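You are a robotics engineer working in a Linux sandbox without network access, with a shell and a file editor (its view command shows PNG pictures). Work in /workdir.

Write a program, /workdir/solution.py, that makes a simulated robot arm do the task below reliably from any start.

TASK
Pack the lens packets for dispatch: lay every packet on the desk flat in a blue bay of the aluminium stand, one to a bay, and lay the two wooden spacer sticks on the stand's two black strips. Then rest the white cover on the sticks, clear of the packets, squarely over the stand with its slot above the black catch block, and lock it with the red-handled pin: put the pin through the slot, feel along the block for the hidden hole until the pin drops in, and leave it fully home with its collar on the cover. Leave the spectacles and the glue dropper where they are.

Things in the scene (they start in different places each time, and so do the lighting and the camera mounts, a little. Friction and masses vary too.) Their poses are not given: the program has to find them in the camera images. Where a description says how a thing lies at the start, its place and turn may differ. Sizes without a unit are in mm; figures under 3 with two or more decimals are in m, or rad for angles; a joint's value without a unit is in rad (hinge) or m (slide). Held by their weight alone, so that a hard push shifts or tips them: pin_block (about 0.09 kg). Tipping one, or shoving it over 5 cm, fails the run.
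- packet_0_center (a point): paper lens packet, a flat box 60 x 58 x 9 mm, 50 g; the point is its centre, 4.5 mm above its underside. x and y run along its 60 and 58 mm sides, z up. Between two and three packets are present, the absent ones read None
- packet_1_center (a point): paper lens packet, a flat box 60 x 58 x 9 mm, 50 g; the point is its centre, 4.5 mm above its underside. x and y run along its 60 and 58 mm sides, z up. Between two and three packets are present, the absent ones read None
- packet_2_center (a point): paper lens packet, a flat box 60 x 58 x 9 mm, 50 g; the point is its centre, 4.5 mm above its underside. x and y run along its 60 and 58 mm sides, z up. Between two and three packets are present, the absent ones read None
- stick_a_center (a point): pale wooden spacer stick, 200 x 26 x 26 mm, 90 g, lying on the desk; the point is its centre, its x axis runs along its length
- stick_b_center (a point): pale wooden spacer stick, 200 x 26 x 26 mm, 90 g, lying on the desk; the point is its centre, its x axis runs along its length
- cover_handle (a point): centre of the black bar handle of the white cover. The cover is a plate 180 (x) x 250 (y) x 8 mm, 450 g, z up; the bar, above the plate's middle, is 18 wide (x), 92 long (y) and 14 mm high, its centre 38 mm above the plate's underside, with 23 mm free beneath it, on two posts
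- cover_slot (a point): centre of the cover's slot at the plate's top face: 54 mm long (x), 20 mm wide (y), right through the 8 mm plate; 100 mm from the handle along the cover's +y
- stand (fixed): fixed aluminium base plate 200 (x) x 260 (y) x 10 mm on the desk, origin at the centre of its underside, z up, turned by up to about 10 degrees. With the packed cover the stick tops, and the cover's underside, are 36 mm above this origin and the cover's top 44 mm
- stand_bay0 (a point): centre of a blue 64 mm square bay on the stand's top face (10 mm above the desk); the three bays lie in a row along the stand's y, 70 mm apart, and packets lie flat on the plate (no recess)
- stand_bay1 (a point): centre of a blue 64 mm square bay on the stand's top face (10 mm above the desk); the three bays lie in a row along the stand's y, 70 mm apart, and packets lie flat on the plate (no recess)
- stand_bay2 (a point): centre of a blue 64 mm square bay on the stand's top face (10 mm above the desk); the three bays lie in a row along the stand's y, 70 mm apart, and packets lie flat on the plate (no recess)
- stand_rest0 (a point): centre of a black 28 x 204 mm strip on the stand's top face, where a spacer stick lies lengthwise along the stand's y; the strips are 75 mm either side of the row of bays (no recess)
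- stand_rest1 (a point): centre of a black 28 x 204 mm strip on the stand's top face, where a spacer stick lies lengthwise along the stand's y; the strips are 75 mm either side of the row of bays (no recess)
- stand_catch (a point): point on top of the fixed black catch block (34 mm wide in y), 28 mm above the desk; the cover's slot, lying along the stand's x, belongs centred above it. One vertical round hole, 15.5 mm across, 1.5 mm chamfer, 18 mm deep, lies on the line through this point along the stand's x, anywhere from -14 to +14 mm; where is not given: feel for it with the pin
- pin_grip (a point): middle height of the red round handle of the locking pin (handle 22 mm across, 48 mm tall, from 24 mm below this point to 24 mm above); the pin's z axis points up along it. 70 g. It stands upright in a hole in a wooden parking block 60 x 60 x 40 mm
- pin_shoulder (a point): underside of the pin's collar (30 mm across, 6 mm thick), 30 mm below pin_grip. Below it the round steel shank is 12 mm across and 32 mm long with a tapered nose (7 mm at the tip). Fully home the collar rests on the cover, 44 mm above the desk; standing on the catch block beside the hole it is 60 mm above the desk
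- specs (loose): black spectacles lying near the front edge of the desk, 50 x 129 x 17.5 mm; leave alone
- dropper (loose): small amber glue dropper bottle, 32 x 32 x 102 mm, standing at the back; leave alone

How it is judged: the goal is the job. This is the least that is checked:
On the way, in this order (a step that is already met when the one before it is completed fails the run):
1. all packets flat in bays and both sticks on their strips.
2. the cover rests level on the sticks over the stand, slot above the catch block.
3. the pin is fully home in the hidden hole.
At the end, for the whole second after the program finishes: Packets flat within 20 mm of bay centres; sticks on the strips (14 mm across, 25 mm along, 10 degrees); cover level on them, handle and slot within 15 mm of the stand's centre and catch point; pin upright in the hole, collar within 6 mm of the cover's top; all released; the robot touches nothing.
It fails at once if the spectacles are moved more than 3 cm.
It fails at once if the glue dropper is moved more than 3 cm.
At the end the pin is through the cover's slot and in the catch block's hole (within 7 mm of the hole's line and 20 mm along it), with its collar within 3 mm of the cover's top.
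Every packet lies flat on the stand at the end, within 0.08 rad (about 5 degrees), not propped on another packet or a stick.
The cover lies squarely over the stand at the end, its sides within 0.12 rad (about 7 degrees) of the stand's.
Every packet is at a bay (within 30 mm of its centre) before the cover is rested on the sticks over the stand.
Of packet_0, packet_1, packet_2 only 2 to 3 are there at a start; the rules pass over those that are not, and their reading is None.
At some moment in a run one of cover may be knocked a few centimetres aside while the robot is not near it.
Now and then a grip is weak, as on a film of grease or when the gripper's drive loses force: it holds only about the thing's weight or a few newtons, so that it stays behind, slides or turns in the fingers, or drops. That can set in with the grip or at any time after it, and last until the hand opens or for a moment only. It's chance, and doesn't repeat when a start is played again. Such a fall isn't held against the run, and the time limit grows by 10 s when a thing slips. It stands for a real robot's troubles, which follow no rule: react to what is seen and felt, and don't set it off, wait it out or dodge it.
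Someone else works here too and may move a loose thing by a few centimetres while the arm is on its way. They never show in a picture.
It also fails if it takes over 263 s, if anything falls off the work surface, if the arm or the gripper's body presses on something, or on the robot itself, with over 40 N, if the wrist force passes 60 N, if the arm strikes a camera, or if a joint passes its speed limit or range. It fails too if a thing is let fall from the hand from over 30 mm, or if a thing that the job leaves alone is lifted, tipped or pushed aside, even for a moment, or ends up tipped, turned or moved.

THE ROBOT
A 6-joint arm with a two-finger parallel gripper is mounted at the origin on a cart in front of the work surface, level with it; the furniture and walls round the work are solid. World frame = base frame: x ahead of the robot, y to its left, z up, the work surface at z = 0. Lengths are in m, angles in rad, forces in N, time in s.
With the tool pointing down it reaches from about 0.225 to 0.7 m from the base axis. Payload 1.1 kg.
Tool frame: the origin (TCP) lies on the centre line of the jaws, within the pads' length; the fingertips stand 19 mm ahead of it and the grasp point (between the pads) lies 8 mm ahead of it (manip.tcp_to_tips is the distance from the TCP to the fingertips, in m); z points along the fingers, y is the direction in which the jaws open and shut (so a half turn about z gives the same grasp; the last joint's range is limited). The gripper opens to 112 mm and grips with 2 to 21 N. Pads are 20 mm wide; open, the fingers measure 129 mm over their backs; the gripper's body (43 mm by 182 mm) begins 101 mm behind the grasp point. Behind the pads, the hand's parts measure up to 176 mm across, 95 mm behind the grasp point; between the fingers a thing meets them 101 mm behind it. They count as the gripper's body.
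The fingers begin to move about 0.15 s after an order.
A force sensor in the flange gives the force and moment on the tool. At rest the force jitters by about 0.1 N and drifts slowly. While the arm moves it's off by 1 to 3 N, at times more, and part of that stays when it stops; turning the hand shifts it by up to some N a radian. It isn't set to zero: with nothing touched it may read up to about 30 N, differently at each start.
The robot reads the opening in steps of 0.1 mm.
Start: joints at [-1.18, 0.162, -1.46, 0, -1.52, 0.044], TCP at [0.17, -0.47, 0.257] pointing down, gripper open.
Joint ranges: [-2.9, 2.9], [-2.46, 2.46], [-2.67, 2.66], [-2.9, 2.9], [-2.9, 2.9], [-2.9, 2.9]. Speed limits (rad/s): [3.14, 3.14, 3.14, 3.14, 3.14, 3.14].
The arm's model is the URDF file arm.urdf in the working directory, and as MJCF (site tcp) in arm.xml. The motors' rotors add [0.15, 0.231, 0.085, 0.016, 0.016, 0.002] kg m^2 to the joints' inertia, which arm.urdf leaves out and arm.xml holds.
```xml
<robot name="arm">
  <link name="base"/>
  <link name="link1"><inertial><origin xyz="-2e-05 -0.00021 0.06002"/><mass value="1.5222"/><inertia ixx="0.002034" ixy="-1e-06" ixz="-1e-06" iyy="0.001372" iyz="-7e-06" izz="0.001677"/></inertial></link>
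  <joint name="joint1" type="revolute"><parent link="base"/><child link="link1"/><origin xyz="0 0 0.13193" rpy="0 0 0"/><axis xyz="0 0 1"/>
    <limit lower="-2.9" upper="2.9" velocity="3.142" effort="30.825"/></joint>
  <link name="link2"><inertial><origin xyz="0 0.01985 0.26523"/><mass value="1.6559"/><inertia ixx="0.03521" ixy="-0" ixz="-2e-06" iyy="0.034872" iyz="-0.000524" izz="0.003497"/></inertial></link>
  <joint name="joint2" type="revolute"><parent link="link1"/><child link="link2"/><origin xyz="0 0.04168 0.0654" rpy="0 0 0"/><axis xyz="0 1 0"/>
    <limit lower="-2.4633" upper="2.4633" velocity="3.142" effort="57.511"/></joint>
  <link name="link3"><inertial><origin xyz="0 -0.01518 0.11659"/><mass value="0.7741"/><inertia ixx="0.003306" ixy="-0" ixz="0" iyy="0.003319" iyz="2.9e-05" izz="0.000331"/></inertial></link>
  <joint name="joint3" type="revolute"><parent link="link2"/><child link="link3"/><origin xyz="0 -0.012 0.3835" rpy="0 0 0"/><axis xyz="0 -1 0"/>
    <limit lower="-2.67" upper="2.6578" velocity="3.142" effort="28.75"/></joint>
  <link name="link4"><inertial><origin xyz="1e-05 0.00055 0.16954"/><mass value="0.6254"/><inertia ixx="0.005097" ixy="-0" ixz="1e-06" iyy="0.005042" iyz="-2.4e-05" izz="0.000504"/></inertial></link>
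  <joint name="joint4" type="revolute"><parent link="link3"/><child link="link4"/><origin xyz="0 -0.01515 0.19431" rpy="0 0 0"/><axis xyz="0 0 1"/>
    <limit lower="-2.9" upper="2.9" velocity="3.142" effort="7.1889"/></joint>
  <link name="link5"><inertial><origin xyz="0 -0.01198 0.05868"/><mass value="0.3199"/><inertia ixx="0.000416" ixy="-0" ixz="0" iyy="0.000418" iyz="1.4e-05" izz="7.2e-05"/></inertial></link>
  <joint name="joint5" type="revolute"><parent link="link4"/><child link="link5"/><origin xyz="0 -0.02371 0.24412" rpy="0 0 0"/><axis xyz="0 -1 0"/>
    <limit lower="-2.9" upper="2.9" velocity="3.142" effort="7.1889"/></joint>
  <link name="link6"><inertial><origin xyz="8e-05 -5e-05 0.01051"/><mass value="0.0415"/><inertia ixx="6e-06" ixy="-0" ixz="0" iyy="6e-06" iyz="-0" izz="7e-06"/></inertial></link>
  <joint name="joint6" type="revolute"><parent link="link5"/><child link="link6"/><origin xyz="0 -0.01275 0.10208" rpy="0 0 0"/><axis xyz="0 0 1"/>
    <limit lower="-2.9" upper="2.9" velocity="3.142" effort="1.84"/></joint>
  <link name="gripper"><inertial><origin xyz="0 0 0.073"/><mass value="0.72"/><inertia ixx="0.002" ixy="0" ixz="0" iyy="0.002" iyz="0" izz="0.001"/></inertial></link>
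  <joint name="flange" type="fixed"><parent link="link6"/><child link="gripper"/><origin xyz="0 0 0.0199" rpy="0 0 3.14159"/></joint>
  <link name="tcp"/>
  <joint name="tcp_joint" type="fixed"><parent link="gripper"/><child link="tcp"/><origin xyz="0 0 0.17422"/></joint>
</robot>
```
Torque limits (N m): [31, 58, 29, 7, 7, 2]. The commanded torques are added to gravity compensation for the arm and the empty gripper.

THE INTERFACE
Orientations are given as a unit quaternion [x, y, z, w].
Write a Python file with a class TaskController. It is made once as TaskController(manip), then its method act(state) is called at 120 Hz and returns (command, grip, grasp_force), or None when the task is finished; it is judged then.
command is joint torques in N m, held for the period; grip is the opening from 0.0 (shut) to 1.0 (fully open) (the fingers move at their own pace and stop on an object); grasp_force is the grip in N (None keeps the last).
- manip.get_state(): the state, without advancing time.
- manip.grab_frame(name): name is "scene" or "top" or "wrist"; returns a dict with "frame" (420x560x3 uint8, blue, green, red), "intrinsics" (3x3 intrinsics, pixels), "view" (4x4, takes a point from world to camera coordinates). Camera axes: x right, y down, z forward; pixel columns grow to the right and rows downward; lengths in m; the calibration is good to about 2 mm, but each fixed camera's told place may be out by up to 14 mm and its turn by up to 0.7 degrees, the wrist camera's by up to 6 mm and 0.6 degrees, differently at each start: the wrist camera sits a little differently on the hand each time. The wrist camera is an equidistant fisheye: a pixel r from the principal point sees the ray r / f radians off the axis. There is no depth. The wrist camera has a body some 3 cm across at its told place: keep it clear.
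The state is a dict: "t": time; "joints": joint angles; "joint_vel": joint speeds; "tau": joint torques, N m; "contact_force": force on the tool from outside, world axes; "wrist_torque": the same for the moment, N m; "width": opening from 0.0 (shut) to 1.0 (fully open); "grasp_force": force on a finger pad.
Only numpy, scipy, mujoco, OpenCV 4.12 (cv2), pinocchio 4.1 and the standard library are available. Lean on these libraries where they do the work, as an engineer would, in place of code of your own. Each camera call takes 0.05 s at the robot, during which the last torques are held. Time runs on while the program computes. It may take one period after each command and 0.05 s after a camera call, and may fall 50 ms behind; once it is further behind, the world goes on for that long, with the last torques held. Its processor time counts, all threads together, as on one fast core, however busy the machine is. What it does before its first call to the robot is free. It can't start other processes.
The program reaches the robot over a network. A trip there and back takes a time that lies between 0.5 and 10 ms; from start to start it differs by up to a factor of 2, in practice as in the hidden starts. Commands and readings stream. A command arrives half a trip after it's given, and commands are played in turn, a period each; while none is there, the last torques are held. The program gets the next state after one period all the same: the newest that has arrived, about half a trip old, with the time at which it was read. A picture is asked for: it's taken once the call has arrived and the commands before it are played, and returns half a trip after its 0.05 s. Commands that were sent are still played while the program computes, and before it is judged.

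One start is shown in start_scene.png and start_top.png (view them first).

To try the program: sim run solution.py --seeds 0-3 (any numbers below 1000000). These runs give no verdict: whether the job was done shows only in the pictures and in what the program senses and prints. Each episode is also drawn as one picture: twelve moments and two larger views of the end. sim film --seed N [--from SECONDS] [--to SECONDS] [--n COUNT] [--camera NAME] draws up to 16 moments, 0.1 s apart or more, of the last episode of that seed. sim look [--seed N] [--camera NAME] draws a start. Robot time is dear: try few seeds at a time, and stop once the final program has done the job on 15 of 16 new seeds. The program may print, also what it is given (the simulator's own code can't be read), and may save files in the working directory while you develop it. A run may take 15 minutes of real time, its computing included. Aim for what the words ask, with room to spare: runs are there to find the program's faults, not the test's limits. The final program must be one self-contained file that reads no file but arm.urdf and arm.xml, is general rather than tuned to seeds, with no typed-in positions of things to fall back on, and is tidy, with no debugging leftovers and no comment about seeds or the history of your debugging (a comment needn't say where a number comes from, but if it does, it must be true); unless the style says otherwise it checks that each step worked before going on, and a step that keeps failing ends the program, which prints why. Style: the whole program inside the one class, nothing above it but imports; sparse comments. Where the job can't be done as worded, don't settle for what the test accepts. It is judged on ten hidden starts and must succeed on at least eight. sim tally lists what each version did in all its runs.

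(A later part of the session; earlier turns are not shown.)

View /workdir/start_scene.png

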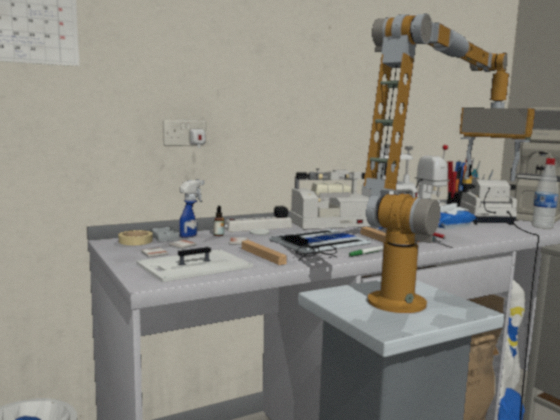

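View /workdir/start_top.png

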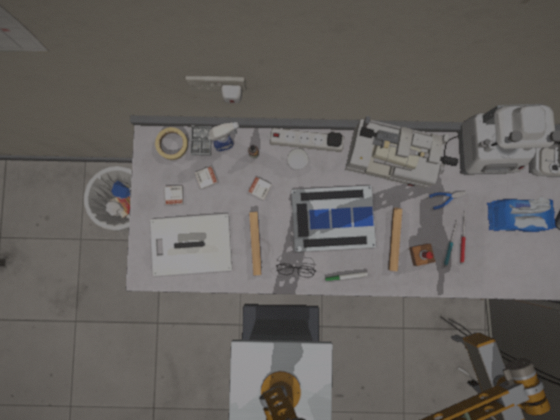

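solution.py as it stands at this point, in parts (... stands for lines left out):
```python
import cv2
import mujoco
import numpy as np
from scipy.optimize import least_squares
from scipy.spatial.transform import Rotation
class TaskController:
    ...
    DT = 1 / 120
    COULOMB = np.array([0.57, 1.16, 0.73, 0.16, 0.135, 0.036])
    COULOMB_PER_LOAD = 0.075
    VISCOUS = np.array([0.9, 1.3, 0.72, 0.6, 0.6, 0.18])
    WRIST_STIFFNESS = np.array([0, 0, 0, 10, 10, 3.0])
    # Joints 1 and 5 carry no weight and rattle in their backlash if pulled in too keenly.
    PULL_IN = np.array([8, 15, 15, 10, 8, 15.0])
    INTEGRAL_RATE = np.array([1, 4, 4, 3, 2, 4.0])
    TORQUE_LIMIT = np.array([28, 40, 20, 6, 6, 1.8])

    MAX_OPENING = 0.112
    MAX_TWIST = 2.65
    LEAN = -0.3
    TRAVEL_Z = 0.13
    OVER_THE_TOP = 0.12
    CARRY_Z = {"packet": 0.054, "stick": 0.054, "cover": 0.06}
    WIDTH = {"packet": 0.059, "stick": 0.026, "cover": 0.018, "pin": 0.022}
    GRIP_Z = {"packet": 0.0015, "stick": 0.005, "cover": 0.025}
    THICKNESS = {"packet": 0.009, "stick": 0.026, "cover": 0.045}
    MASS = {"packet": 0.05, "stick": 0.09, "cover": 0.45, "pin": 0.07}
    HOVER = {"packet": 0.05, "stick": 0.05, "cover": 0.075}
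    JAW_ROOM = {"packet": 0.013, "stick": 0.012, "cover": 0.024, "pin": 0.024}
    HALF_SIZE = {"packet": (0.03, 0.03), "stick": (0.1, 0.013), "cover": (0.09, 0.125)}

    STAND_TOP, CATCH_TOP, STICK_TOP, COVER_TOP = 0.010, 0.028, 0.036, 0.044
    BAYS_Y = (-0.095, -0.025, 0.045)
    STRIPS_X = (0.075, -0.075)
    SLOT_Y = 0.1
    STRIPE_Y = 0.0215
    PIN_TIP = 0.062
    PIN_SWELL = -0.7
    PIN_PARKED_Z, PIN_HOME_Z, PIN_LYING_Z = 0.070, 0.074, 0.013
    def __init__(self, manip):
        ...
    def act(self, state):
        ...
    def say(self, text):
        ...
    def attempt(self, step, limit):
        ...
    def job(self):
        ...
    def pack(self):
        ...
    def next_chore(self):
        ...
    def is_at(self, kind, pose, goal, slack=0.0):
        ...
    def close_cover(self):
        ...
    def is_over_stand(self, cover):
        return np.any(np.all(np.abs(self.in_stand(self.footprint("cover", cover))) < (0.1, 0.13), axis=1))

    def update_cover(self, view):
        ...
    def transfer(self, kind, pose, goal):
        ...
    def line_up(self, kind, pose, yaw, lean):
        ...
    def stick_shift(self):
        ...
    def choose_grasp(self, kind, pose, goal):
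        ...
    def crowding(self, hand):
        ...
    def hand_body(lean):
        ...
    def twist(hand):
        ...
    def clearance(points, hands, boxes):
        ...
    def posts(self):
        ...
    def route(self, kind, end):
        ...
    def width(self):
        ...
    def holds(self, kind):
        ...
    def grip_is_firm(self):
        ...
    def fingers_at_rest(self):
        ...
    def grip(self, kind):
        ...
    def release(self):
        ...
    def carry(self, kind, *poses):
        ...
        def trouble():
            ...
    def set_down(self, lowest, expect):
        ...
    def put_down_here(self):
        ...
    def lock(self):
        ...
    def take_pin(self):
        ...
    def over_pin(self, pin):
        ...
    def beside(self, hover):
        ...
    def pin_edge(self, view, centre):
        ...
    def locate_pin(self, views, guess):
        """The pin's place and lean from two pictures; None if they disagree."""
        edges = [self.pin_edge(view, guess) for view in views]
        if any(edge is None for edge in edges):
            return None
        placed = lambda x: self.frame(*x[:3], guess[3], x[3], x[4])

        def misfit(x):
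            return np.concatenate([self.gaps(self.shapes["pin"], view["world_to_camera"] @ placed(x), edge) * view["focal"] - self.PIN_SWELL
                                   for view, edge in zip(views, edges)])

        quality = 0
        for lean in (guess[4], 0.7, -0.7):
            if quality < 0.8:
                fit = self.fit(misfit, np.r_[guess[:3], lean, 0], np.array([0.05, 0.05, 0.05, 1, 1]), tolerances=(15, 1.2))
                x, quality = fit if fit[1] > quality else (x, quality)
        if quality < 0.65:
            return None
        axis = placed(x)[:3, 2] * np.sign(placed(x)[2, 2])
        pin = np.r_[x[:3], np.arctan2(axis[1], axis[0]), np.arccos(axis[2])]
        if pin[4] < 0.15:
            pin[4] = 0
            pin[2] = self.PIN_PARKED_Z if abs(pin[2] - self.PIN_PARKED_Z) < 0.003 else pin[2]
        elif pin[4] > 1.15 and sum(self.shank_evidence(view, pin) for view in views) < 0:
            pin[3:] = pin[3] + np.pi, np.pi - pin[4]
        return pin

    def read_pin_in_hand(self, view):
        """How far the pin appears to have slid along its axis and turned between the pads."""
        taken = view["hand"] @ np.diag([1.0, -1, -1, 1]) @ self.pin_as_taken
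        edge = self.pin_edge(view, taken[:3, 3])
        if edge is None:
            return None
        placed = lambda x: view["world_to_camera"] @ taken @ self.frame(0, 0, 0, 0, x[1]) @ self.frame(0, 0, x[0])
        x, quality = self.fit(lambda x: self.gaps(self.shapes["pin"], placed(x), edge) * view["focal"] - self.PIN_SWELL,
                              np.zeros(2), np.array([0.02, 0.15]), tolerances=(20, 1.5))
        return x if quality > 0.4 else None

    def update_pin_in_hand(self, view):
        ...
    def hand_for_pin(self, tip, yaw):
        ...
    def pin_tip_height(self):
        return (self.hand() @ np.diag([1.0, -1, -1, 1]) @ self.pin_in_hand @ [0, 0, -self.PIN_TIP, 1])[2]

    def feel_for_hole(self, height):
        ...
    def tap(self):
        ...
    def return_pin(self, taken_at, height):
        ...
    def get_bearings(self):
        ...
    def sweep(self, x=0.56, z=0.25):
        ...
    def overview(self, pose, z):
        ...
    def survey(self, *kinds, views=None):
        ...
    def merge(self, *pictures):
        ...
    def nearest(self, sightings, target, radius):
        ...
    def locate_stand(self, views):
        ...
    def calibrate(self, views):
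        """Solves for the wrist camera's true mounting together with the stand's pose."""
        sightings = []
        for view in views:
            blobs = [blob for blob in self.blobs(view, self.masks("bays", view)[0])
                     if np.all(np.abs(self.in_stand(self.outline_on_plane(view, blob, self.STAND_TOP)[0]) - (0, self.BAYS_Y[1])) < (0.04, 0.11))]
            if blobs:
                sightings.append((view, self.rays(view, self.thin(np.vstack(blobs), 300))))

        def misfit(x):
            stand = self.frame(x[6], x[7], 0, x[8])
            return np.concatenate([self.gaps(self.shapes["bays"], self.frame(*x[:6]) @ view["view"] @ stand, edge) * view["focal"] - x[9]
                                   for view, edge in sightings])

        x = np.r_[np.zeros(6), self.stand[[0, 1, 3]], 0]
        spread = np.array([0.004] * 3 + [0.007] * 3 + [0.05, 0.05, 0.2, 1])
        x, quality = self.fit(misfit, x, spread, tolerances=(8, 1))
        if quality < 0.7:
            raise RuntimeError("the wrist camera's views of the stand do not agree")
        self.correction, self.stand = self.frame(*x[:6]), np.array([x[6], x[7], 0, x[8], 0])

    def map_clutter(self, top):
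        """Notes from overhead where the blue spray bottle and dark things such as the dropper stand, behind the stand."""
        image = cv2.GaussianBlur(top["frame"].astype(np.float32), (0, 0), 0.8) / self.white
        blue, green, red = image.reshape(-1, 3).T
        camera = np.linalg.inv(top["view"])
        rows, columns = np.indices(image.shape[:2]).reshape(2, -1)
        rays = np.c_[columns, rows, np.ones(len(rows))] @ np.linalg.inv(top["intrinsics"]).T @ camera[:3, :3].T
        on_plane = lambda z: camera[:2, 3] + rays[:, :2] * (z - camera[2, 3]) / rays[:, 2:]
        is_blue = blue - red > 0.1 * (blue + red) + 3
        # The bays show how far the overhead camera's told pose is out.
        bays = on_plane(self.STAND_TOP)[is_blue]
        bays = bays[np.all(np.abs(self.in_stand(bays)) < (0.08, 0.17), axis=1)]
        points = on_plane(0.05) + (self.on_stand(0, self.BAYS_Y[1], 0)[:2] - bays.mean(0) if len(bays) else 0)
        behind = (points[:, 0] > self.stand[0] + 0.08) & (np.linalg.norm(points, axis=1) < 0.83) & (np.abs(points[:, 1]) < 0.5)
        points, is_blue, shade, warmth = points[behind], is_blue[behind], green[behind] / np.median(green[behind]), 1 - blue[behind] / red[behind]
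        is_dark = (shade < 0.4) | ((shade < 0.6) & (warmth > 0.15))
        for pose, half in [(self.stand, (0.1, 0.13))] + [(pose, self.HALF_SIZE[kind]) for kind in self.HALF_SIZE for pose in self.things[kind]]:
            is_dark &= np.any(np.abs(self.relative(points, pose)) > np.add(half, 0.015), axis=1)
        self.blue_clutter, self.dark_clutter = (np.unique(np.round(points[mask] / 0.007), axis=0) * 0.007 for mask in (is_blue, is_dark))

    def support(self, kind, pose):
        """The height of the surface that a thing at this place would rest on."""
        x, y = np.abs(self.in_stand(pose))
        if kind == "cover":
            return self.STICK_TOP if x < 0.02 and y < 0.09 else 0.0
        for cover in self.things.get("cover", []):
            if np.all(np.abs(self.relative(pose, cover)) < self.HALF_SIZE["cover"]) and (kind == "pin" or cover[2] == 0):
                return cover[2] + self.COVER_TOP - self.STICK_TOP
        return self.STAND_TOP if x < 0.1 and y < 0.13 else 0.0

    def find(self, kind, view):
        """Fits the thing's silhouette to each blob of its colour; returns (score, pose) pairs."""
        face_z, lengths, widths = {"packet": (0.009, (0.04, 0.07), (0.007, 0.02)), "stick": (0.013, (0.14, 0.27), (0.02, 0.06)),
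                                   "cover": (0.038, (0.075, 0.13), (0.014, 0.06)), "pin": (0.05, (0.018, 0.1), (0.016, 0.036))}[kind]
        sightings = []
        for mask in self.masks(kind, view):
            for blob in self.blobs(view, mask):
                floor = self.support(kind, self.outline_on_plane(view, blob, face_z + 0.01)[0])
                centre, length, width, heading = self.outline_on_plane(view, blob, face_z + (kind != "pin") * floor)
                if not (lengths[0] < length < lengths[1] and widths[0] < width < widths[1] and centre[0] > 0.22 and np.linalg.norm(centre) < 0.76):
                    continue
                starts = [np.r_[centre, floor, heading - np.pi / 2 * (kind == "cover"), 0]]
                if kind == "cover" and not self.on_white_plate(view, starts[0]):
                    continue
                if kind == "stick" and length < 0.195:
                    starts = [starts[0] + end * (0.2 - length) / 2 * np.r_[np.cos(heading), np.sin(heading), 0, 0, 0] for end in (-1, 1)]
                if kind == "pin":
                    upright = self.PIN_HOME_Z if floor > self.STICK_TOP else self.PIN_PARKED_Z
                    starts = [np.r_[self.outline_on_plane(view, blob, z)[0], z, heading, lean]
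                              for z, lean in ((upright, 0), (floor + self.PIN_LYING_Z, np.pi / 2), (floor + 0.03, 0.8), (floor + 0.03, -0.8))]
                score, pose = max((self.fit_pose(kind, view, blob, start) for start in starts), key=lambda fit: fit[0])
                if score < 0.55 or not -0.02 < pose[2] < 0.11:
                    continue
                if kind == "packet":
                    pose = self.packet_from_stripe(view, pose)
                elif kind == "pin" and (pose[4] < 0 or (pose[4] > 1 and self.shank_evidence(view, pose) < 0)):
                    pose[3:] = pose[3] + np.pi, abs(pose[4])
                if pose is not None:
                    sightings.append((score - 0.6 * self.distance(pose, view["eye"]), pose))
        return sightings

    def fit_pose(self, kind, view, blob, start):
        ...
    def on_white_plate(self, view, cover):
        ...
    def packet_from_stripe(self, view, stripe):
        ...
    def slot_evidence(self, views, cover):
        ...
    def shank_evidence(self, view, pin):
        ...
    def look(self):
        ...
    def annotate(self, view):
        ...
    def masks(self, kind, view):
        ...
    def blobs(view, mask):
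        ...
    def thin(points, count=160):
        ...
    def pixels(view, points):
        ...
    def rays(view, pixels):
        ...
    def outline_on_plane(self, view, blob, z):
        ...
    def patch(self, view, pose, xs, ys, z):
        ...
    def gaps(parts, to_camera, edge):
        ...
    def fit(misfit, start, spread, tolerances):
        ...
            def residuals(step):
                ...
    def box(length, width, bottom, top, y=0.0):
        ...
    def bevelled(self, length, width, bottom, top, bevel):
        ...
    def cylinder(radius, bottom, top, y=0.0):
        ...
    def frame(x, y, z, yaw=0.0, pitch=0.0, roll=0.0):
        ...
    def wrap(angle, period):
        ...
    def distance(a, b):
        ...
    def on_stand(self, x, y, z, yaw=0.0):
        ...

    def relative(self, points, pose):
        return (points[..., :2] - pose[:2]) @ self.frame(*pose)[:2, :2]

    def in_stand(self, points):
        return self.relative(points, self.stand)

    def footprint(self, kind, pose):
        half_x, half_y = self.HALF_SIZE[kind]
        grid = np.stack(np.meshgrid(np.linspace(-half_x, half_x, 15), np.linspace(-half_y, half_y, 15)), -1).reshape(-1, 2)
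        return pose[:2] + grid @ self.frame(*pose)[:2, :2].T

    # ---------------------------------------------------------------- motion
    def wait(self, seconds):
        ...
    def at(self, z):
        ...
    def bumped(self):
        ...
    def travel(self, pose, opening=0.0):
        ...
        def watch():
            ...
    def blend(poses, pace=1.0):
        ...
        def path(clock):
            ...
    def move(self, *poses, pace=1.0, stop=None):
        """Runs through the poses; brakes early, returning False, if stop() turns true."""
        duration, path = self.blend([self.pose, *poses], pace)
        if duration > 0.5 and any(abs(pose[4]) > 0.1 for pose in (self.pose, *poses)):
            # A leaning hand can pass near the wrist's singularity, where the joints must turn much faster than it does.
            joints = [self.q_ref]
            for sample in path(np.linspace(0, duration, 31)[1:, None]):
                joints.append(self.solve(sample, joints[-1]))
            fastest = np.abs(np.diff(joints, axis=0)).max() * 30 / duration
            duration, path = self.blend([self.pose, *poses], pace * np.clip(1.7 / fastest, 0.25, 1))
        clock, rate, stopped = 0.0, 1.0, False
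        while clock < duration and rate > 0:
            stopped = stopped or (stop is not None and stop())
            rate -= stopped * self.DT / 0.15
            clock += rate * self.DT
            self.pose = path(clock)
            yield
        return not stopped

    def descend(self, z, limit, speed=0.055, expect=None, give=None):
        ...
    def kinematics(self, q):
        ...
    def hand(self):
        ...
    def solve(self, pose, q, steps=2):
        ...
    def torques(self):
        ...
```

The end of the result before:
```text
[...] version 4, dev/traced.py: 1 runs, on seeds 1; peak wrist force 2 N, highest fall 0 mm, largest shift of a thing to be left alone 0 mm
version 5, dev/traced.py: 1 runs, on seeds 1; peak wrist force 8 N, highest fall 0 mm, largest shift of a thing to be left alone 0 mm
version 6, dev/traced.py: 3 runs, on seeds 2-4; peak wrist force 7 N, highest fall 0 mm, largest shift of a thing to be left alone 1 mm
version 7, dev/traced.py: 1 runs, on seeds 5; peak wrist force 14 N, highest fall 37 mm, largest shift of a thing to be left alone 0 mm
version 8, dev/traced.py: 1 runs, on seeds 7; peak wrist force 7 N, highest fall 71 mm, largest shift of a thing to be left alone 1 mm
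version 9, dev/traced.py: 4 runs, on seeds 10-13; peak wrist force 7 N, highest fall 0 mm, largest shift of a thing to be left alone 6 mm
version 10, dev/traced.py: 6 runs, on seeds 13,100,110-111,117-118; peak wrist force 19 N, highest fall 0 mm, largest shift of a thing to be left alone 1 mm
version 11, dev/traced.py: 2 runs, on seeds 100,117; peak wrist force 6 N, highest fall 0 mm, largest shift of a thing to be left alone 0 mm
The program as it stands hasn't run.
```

```bash
cd /workdir && cp solution.py dev/before_final.py && python - <<'E'
s=open('solution.py').read()
s=s.replace("np.diag([1.0, -1, -1, 1])","self.POINTING_DOWN")
s=s.replace("    MAX_OPENING = 0.112\n","    POINTING_DOWN = np.diag([1.0, -1, -1, 1])\n    MAX_OPENING = 0.112\n")
s=s.replace("        quality = 0\n        for lean","        x, quality = None, 0\n        for lean")
s=s.replace("np.clip(1.7 / fastest, 0.25, 1)","1.7 / np.clip(fastest, 1.7, 6.8)")
open('solution.py','w').write(s)
E
awk 'length>135{print NR": "$0}' solution.py; grep -n "POINTING_DOWN" solution.py
```

```text
140:                 across_bays = kind == "stick" and np.any(np.all(np.abs(self.in_stand(self.footprint(kind, pose))) < (0.04, 0.13), axis=1))
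183:             ends = [np.median(self.patch(view, cover, (-0.015, 0.015), (y - 0.004, y + 0.004), 0.004)) for y in (self.SLOT_Y, -self.SLOT_Y)]
241:             if self.twist(hover) > self.MAX_TWIST + 0.15 or (kind == "packet" and self.crowding(hover) > self.crowding(self.pose) + 0.5):
259:         neighbours = np.vstack([self.footprint(other, thing) for other in self.HALF_SIZE for thing in self.things[other] if thing is not pose])
272:                     cost += 10 * (self.crowding(hand) + max(1 - self.clearance(neighbours, hand, [(0, 0.041, 0.01, 0.005)])[0] / 0.012, 0))
275:                 options += [(cost + abs(end - yaw), yaw, lean, end) for end in ends if self.twist(np.r_[goal[:3], end]) < self.MAX_TWIST]
327:                                  (self.clearance(posts, hands, outline), self.clearance(self.blue_clutter, hands, outline + self.hand_body(end[4]))))
507:             return np.concatenate([self.gaps(self.shapes["pin"], view["world_to_camera"] @ placed(x), edge) * view["focal"] - self.PIN_SWELL
602:         if (yield from self.carry("pin", self.at(height), np.r_[target[:2], height, target[3:]], np.r_[target[:2], target[2] + 0.04, target[3:]])):
643:                 self.expected["packet"] = min(3, max(self.expected["packet"], *(len(self.merge(picture)) for picture in sightings["packet"])))
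676:         squares = [[self.outline_on_plane(view, blob, self.STAND_TOP) for blob in self.blobs(view, self.masks("bays", view)[0])] for view in views]
682:                 if row[1] > 0.12 and abs(np.linalg.norm(row) - 0.14) < 0.015 and any(self.distance(bay, middle) < 0.012 for bay in bays):
691:                      if np.all(np.abs(self.in_stand(self.outline_on_plane(view, blob, self.STAND_TOP)[0]) - (0, self.BAYS_Y[1])) < (0.04, 0.11))]
697:             return np.concatenate([self.gaps(self.shapes["bays"], self.frame(*x[:6]) @ view["view"] @ stand, edge) * view["focal"] - x[9]
721:         points, is_blue, shade, warmth = points[behind], is_blue[behind], green[behind] / np.median(green[behind]), 1 - blue[behind] / red[behind]
723:         for pose, half in [(self.stand, (0.1, 0.13))] + [(pose, self.HALF_SIZE[kind]) for kind in self.HALF_SIZE for pose in self.things[kind]]:
725:         self.blue_clutter, self.dark_clutter = (np.unique(np.round(points[mask] / 0.007), axis=0) * 0.007 for mask in (is_blue, is_dark))
746:                 if not (lengths[0] < length < lengths[1] and widths[0] < width < widths[1] and centre[0] > 0.22 and np.linalg.norm(centre) < 0.76):
752:                     starts = [starts[0] + end * (0.2 - length) / 2 * np.r_[np.cos(heading), np.sin(heading), 0, 0, 0] for end in (-1, 1)]
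756:                               for z, lean in ((upright, 0), (floor + self.PIN_LYING_Z, np.pi / 2), (floor + 0.03, 0.8), (floor + 0.03, -0.8))]
883:             return [cv2.morphologyEx((tinted(0.27) & (hue > 0.09) & (hue < 0.34)).astype(np.uint8), cv2.MORPH_CLOSE, np.ones((3, 3), np.uint8)) > 0]
921:         pixels = self.pixels(view, np.stack([x, y, np.full_like(x, z)], -1) @ to_camera[:3, :3].T + to_camera[:3, 3]).astype(np.float32)
27:    POINTING_DOWN = np.diag([1.0, -1, -1, 1])
528:        taken = view["hand"] @ self.POINTING_DOWN @ self.pin_as_taken
551:        return (self.hand() @ self.POINTING_DOWN @ self.pin_in_hand @ [0, 0, -self.PIN_TIP, 1])[2]
1095:        goal = self.frame(*pose) @ self.POINTING_DOWN
```

```bash
cd /workdir && python - <<'E'
s=open('solution.py').read()
def rep(a,b):
    global s
    assert s.count(a)==1,a
    s=s.replace(a,b)
rep('''                across_bays = kind == "stick" and np.any(np.all(np.abs(self.in_stand(self.footprint(kind, pose))) < (0.04, 0.13), axis=1))
''','''                across_bays = kind == "stick" and self.within(self.footprint(kind, pose), self.stand, (0.04, 0.13)).any()
''')
rep('''        return np.any(np.all(np.abs(self.in_stand(self.footprint("cover", cover))) < (0.1, 0.13), axis=1))
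''','''        return self.within(self.footprint("cover", cover), self.stand, self.STAND_HALF).any()
''')
rep("    BAYS_Y = (","    STAND_HALF = (0.1, 0.13)\n    BAYS_Y = (")
rep('''    def footprint(self''','''    def within(self, points, pose, half):
        return np.all(np.abs(self.relative(points, pose)) < half, axis=-1)

    def footprint(self''')
rep('''(y - 0.004, y + 0.004), 0.004)) for y in (self''','''(y - 0.004, y + 0.004), 0.004))
                    for y in (self''')
rep('''            if self.twist(hover) > self.MAX_TWIST + 0.15 or (kind == "packet" and self.crowding(hover) > self.crowding(self.pose) + 0.5):
''','''            more_crowded = kind == "packet" and self.crowding(hover) > self.crowding(self.pose) + 0.5
            if more_crowded or self.twist(hover) > self.MAX_TWIST + 0.15:
''')
rep('''self.footprint(other, thing) for other in self.HALF_SIZE for thing''','''self.footprint(other, thing)
                                for other in self.HALF_SIZE for thing''')
rep('''                    cost += 10 * (self.crowding(hand) + max(1 - self.clearance(neighbours, hand, [(0, 0.041, 0.01, 0.005)])[0] / 0.012, 0))
''','''                    finger_room = self.clearance(neighbours, hand, [(0, 0.041, 0.01, 0.005)])[0]
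                    cost += 10 * (self.crowding(hand) + max(1 - finger_room / 0.012, 0))
''')
rep('''yaw, lean, end) for end in ends if''','''yaw, lean, end)
                            for end in ends if''')
rep('''(self.clearance(posts, hands, outline), self.clearance(self.blue''','''(self.clearance(posts, hands, outline),
                                  self.clearance(self.blue''')
rep('''            return np.concatenate([self.gaps(self.shapes["pin"], view["world_to_camera"] @ placed(x), edge) * view["focal"] - self.PIN_SWELL
                                   for view, edge in zip(views, edges)])
''','''            return np.concatenate([self.gaps(self.shapes["pin"], view["world_to_camera"] @ placed(x), edge) * view["focal"]
                                   for view, edge in zip(views, edges)]) - self.PIN_SWELL
''')
rep('''        if (yield from self.carry("pin", self.at(height), np.r_[target[:2], height, target[3:]], np.r_[target[:2], target[2] + 0.04, target[3:]])):
''','''        above = [np.r_[target[:2], z, target[3:]] for z in (height, target[2] + 0.04)]
        if (yield from self.carry("pin", self.at(height), *above)):
''')
rep('''                self.expected["packet"] = min(3, max(self.expected["packet"], *(len(self.merge(picture)) for picture in sightings["packet"])))
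''','''                counts = [len(self.merge(picture)) for picture in sightings["packet"]]
                self.expected["packet"] = min(3, max(self.expected["packet"], *counts))
''')
rep('''self.masks("bays", view)[0])] for view in views]''','''self.masks("bays", view)[0])]
                   for view in views]''')
rep('''                if row[1] > 0.12 and abs(np.linalg.norm(row) - 0.14) < 0.015 and any(self.distance(bay, middle) < 0.012 for bay in bays):
''','''                third_between = any(self.distance(bay, middle) < 0.012 for bay in bays)
                if third_between and row[1] > 0.12 and abs(np.linalg.norm(row) - 0.14) < 0.015:
''')
rep('''        sightings = []
        for view in views:
            blobs = [blob for blob in self.blobs(view, self.masks("bays", view)[0])
                     if np.all(np.abs(self.in_stand(self.outline_on_plane(view, blob, self.STAND_TOP)[0]) - (0, self.BAYS_Y[1])) < (0.04, 0.11))]
''','''        sightings, middle_bay = [], self.on_stand(0, self.BAYS_Y[1], 0)
        for view in views:
            blobs = [blob for blob in self.blobs(view, self.masks("bays", view)[0])
                     if self.within(self.outline_on_plane(view, blob, self.STAND_TOP)[0], middle_bay, (0.04, 0.11))]
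''')
rep('''@ stand, edge) * view["focal"] - x[9]
                                   for view, edge in sightings])''','''@ stand, edge) * view["focal"]
                                   for view, edge in sightings]) - x[9]''')
rep('''bays[np.all(np.abs(self.in_stand(bays)) < (0.08, 0.17), axis=1)]''','''bays[self.within(bays, self.stand, (0.08, 0.17))]''')
rep('''        points, is_blue, shade, warmth = points[behind], is_blue[behind], green[behind] / np.median(green[behind]), 1 - blue[behind] / red[behind]
''','''        points, is_blue = points[behind], is_blue[behind]
        shade, warmth = green[behind] / np.median(green[behind]), 1 - blue[behind] / red[behind]
''')
rep('''        for pose, half in [(self.stand, (0.1, 0.13))] + [(pose, self.HALF_SIZE[kind]) for kind in self.HALF_SIZE for pose in self.things[kind]]:
            is_dark &= np.any(np.abs(self.relative(points, pose)) > np.add(half, 0.015), axis=1)
        self.blue_clutter, self.dark_clutter = (np.unique(np.round(points[mask] / 0.007), axis=0) * 0.007 for mask in (is_blue, is_dark))
''','''        known = [(pose, half) for kind, half in self.HALF_SIZE.items() for pose in self.things[kind]]
        for pose, half in known + [(self.stand, self.STAND_HALF)]:
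            is_dark &= ~self.within(points, pose, np.add(half, 0.015))
        cells = np.round(points / 0.007) * 0.007
        self.blue_clutter, self.dark_clutter = np.unique(cells[is_blue], axis=0), np.unique(cells[is_dark], axis=0)
''')
rep('''            if np.all(np.abs(self.relative(pose, cover)) < self.HALF_SIZE["cover"]) and''','''            if self.within(pose, cover, self.HALF_SIZE["cover"]) and''')
rep('''self.STAND_TOP if x < 0.1 and y < 0.13 else 0.0''','''self.STAND_TOP if self.within(pose, self.stand, self.STAND_HALF) else 0.0''')
rep('''                if not (lengths[0] < length < lengths[1] and widths[0] < width < widths[1] and centre[0] > 0.22 and np.linalg.norm(centre) < 0.76):
''','''                in_reach = centre[0] > 0.22 and np.linalg.norm(centre) < 0.76
                if not (in_reach and lengths[0] < length < lengths[1] and widths[0] < width < widths[1]):
''')
rep('''                    starts = [starts[0] + end * (0.2 - length) / 2 * np.r_[np.cos(heading), np.sin(heading), 0, 0, 0] for end in (-1, 1)]
''','''                    unseen = (0.2 - length) * np.r_[np.cos(heading), np.sin(heading), 0, 0, 0]
                    starts = [starts[0] - unseen / 2, starts[0] + unseen / 2]
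''')
rep('''                    starts = [np.r_[self.outline_on_plane(view, blob, z)[0], z, heading, lean]
                              for z, lean in ((upright, 0), (floor + self.PIN_LYING_Z, np.pi / 2), (floor + 0.03, 0.8), (floor + 0.03, -0.8))]
''','''                    stances = (upright, 0), (floor + self.PIN_LYING_Z, np.pi / 2), (floor + 0.03, 0.8), (floor + 0.03, -0.8)
                    starts = [np.r_[self.outline_on_plane(view, blob, z)[0], z, heading, lean] for z, lean in stances]
''')
rep('''            return [cv2.morphologyEx((tinted(0.27) & (hue > 0.09) & (hue < 0.34)).astype(np.uint8), cv2.MORPH_CLOSE, np.ones((3, 3), np.uint8)) > 0]
''','''            stripe = (tinted(0.27) & (hue > 0.09) & (hue < 0.34)).astype(np.uint8)
            return [cv2.morphologyEx(stripe, cv2.MORPH_CLOSE, np.ones((3, 3), np.uint8)) > 0]
''')
rep('''        pixels = self.pixels(view, np.stack([x, y, np.full_like(x, z)], -1) @ to_camera[:3, :3].T + to_camera[:3, 3]).astype(np.float32)
''','''        points = np.stack([x, y, np.full_like(x, z)], -1) @ to_camera[:3, :3].T + to_camera[:3, 3]
        pixels = self.pixels(view, points).astype(np.float32)
''')
open('solution.py','w').write(s)
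E
awk 'length>135' solution.py | wc -l; python -c "import solution" && sim run solution.py --seeds 200-203
```

```text
0
seed 200: ran (78.4 s, 1.6 s of it while the program computed)
  peaks (forces smoothed over 0.04 s; joint_speed as a share of its limit): {'wrist_N': 6.42, 'joint_speed': 0.62}
  printed:
    [ 12.1 s] found 2 packets, both sticks, the cover and the pin
    [ 12.1 s] moving a packet
    [ 20.8 s] moving a packet
    [ 30.1 s] moving a stick
    [ 40.0 s] moving a stick
    [ 53.1 s] 2 packets and both sticks are in place
    [ 53.1 s] moving a cover
    [ 63.6 s] the cover is seated
    [ 63.6 s] fetching the pin
    [ 74.4 s] the pin dropped in +0 mm along the block
    [ 77.0 s] done: packed, covered and locked
seed 201: ran (89.07 s, 2.34 s of it while the program computed)
  peaks (forces smoothed over 0.04 s; joint_speed as a share of its limit): {'wrist_N': 6.03, 'joint_speed': 0.63}; upsets: ['cover knocked at 39.6 s']
  printed:
    [ 12.3 s] found 3 packets, both sticks, the cover and the pin
    [ 12.3 s] moving a packet
    [ 21.1 s] moving a packet
    [ 30.1 s] moving a packet
    [ 39.3 s] moving a stick
    [ 47.9 s] moving a stick
    [ 61.6 s] 3 packets and both sticks are in place
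    [ 61.6 s] moving a cover
    [ 73.2 s] the cover is seated
    [ 73.2 s] fetching the pin
    [ 84.9 s] the pin dropped in +6 mm along the block
    [ 87.6 s] done: packed, covered and locked
seed 202: ran (87.15 s, 3.23 s of it while the program computed)
  peaks (forces smoothed over 0.04 s; joint_speed as a share of its limit): {'wrist_N': 6.39, 'joint_speed': 0.62}; upsets: ['cover knocked at 19.8 s']
  printed:
    [ 12.3 s] found 3 packets, both sticks, the cover and the pin
    [ 12.3 s] moving a packet
    [ 21.3 s] moving a packet
    [ 30.1 s] moving a packet
    [ 39.1 s] moving a stick
    [ 46.8 s] moving a stick
    [ 60.5 s] 3 packets and both sticks are in place
    [ 60.5 s] moving a cover
    [ 72.3 s] the cover is seated
    [ 72.3 s] fetching the pin
    [ 83.0 s] the pin dropped in +0 mm along the block
    [ 85.6 s] done: packed, covered and locked
seed 203: ran (77.76 s, 1.75 s of it while the program computed)
  peaks (forces smoothed over 0.04 s; joint_speed as a share of its limit): {'wrist_N': 6.09, 'joint_speed': 0.62}; upsets: ['packet_0 was moved 23 mm at 13.9 s', 'cover knocked at 24.0 s']
  printed:
    [ 12.2 s] found 2 packets, both sticks, the cover and the pin
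    [ 12.2 s] moving a packet
    [ 21.4 s] moving a packet
    [ 30.6 s] moving a stick
    [ 38.5 s] moving a stick
    [ 52.5 s] 2 packets and both sticks are in place
    [ 52.5 s] moving a cover
    [ 63.4 s] the cover is seated
    [ 63.4 s] fetching the pin
    [ 73.8 s] the pin dropped in +0 mm along the block
    [ 76.4 s] done: packed, covered and locked
seed 200 drawn, picture: /workdir/pics/film_28_200.png
seed 201 drawn, picture: /workdir/pics/film_28_201.png
seed 202 drawn, picture: /workdir/pics/film_28_202.png
seed 203 drawn, picture: /workdir/pics/film_28_203.png
4 run
```

View /workdir/pics/film_28_200.png

View /workdir/pics/film_28_201.png

View /workdir/pics/film_28_202.png

View /workdir/pics/film_28_203.png

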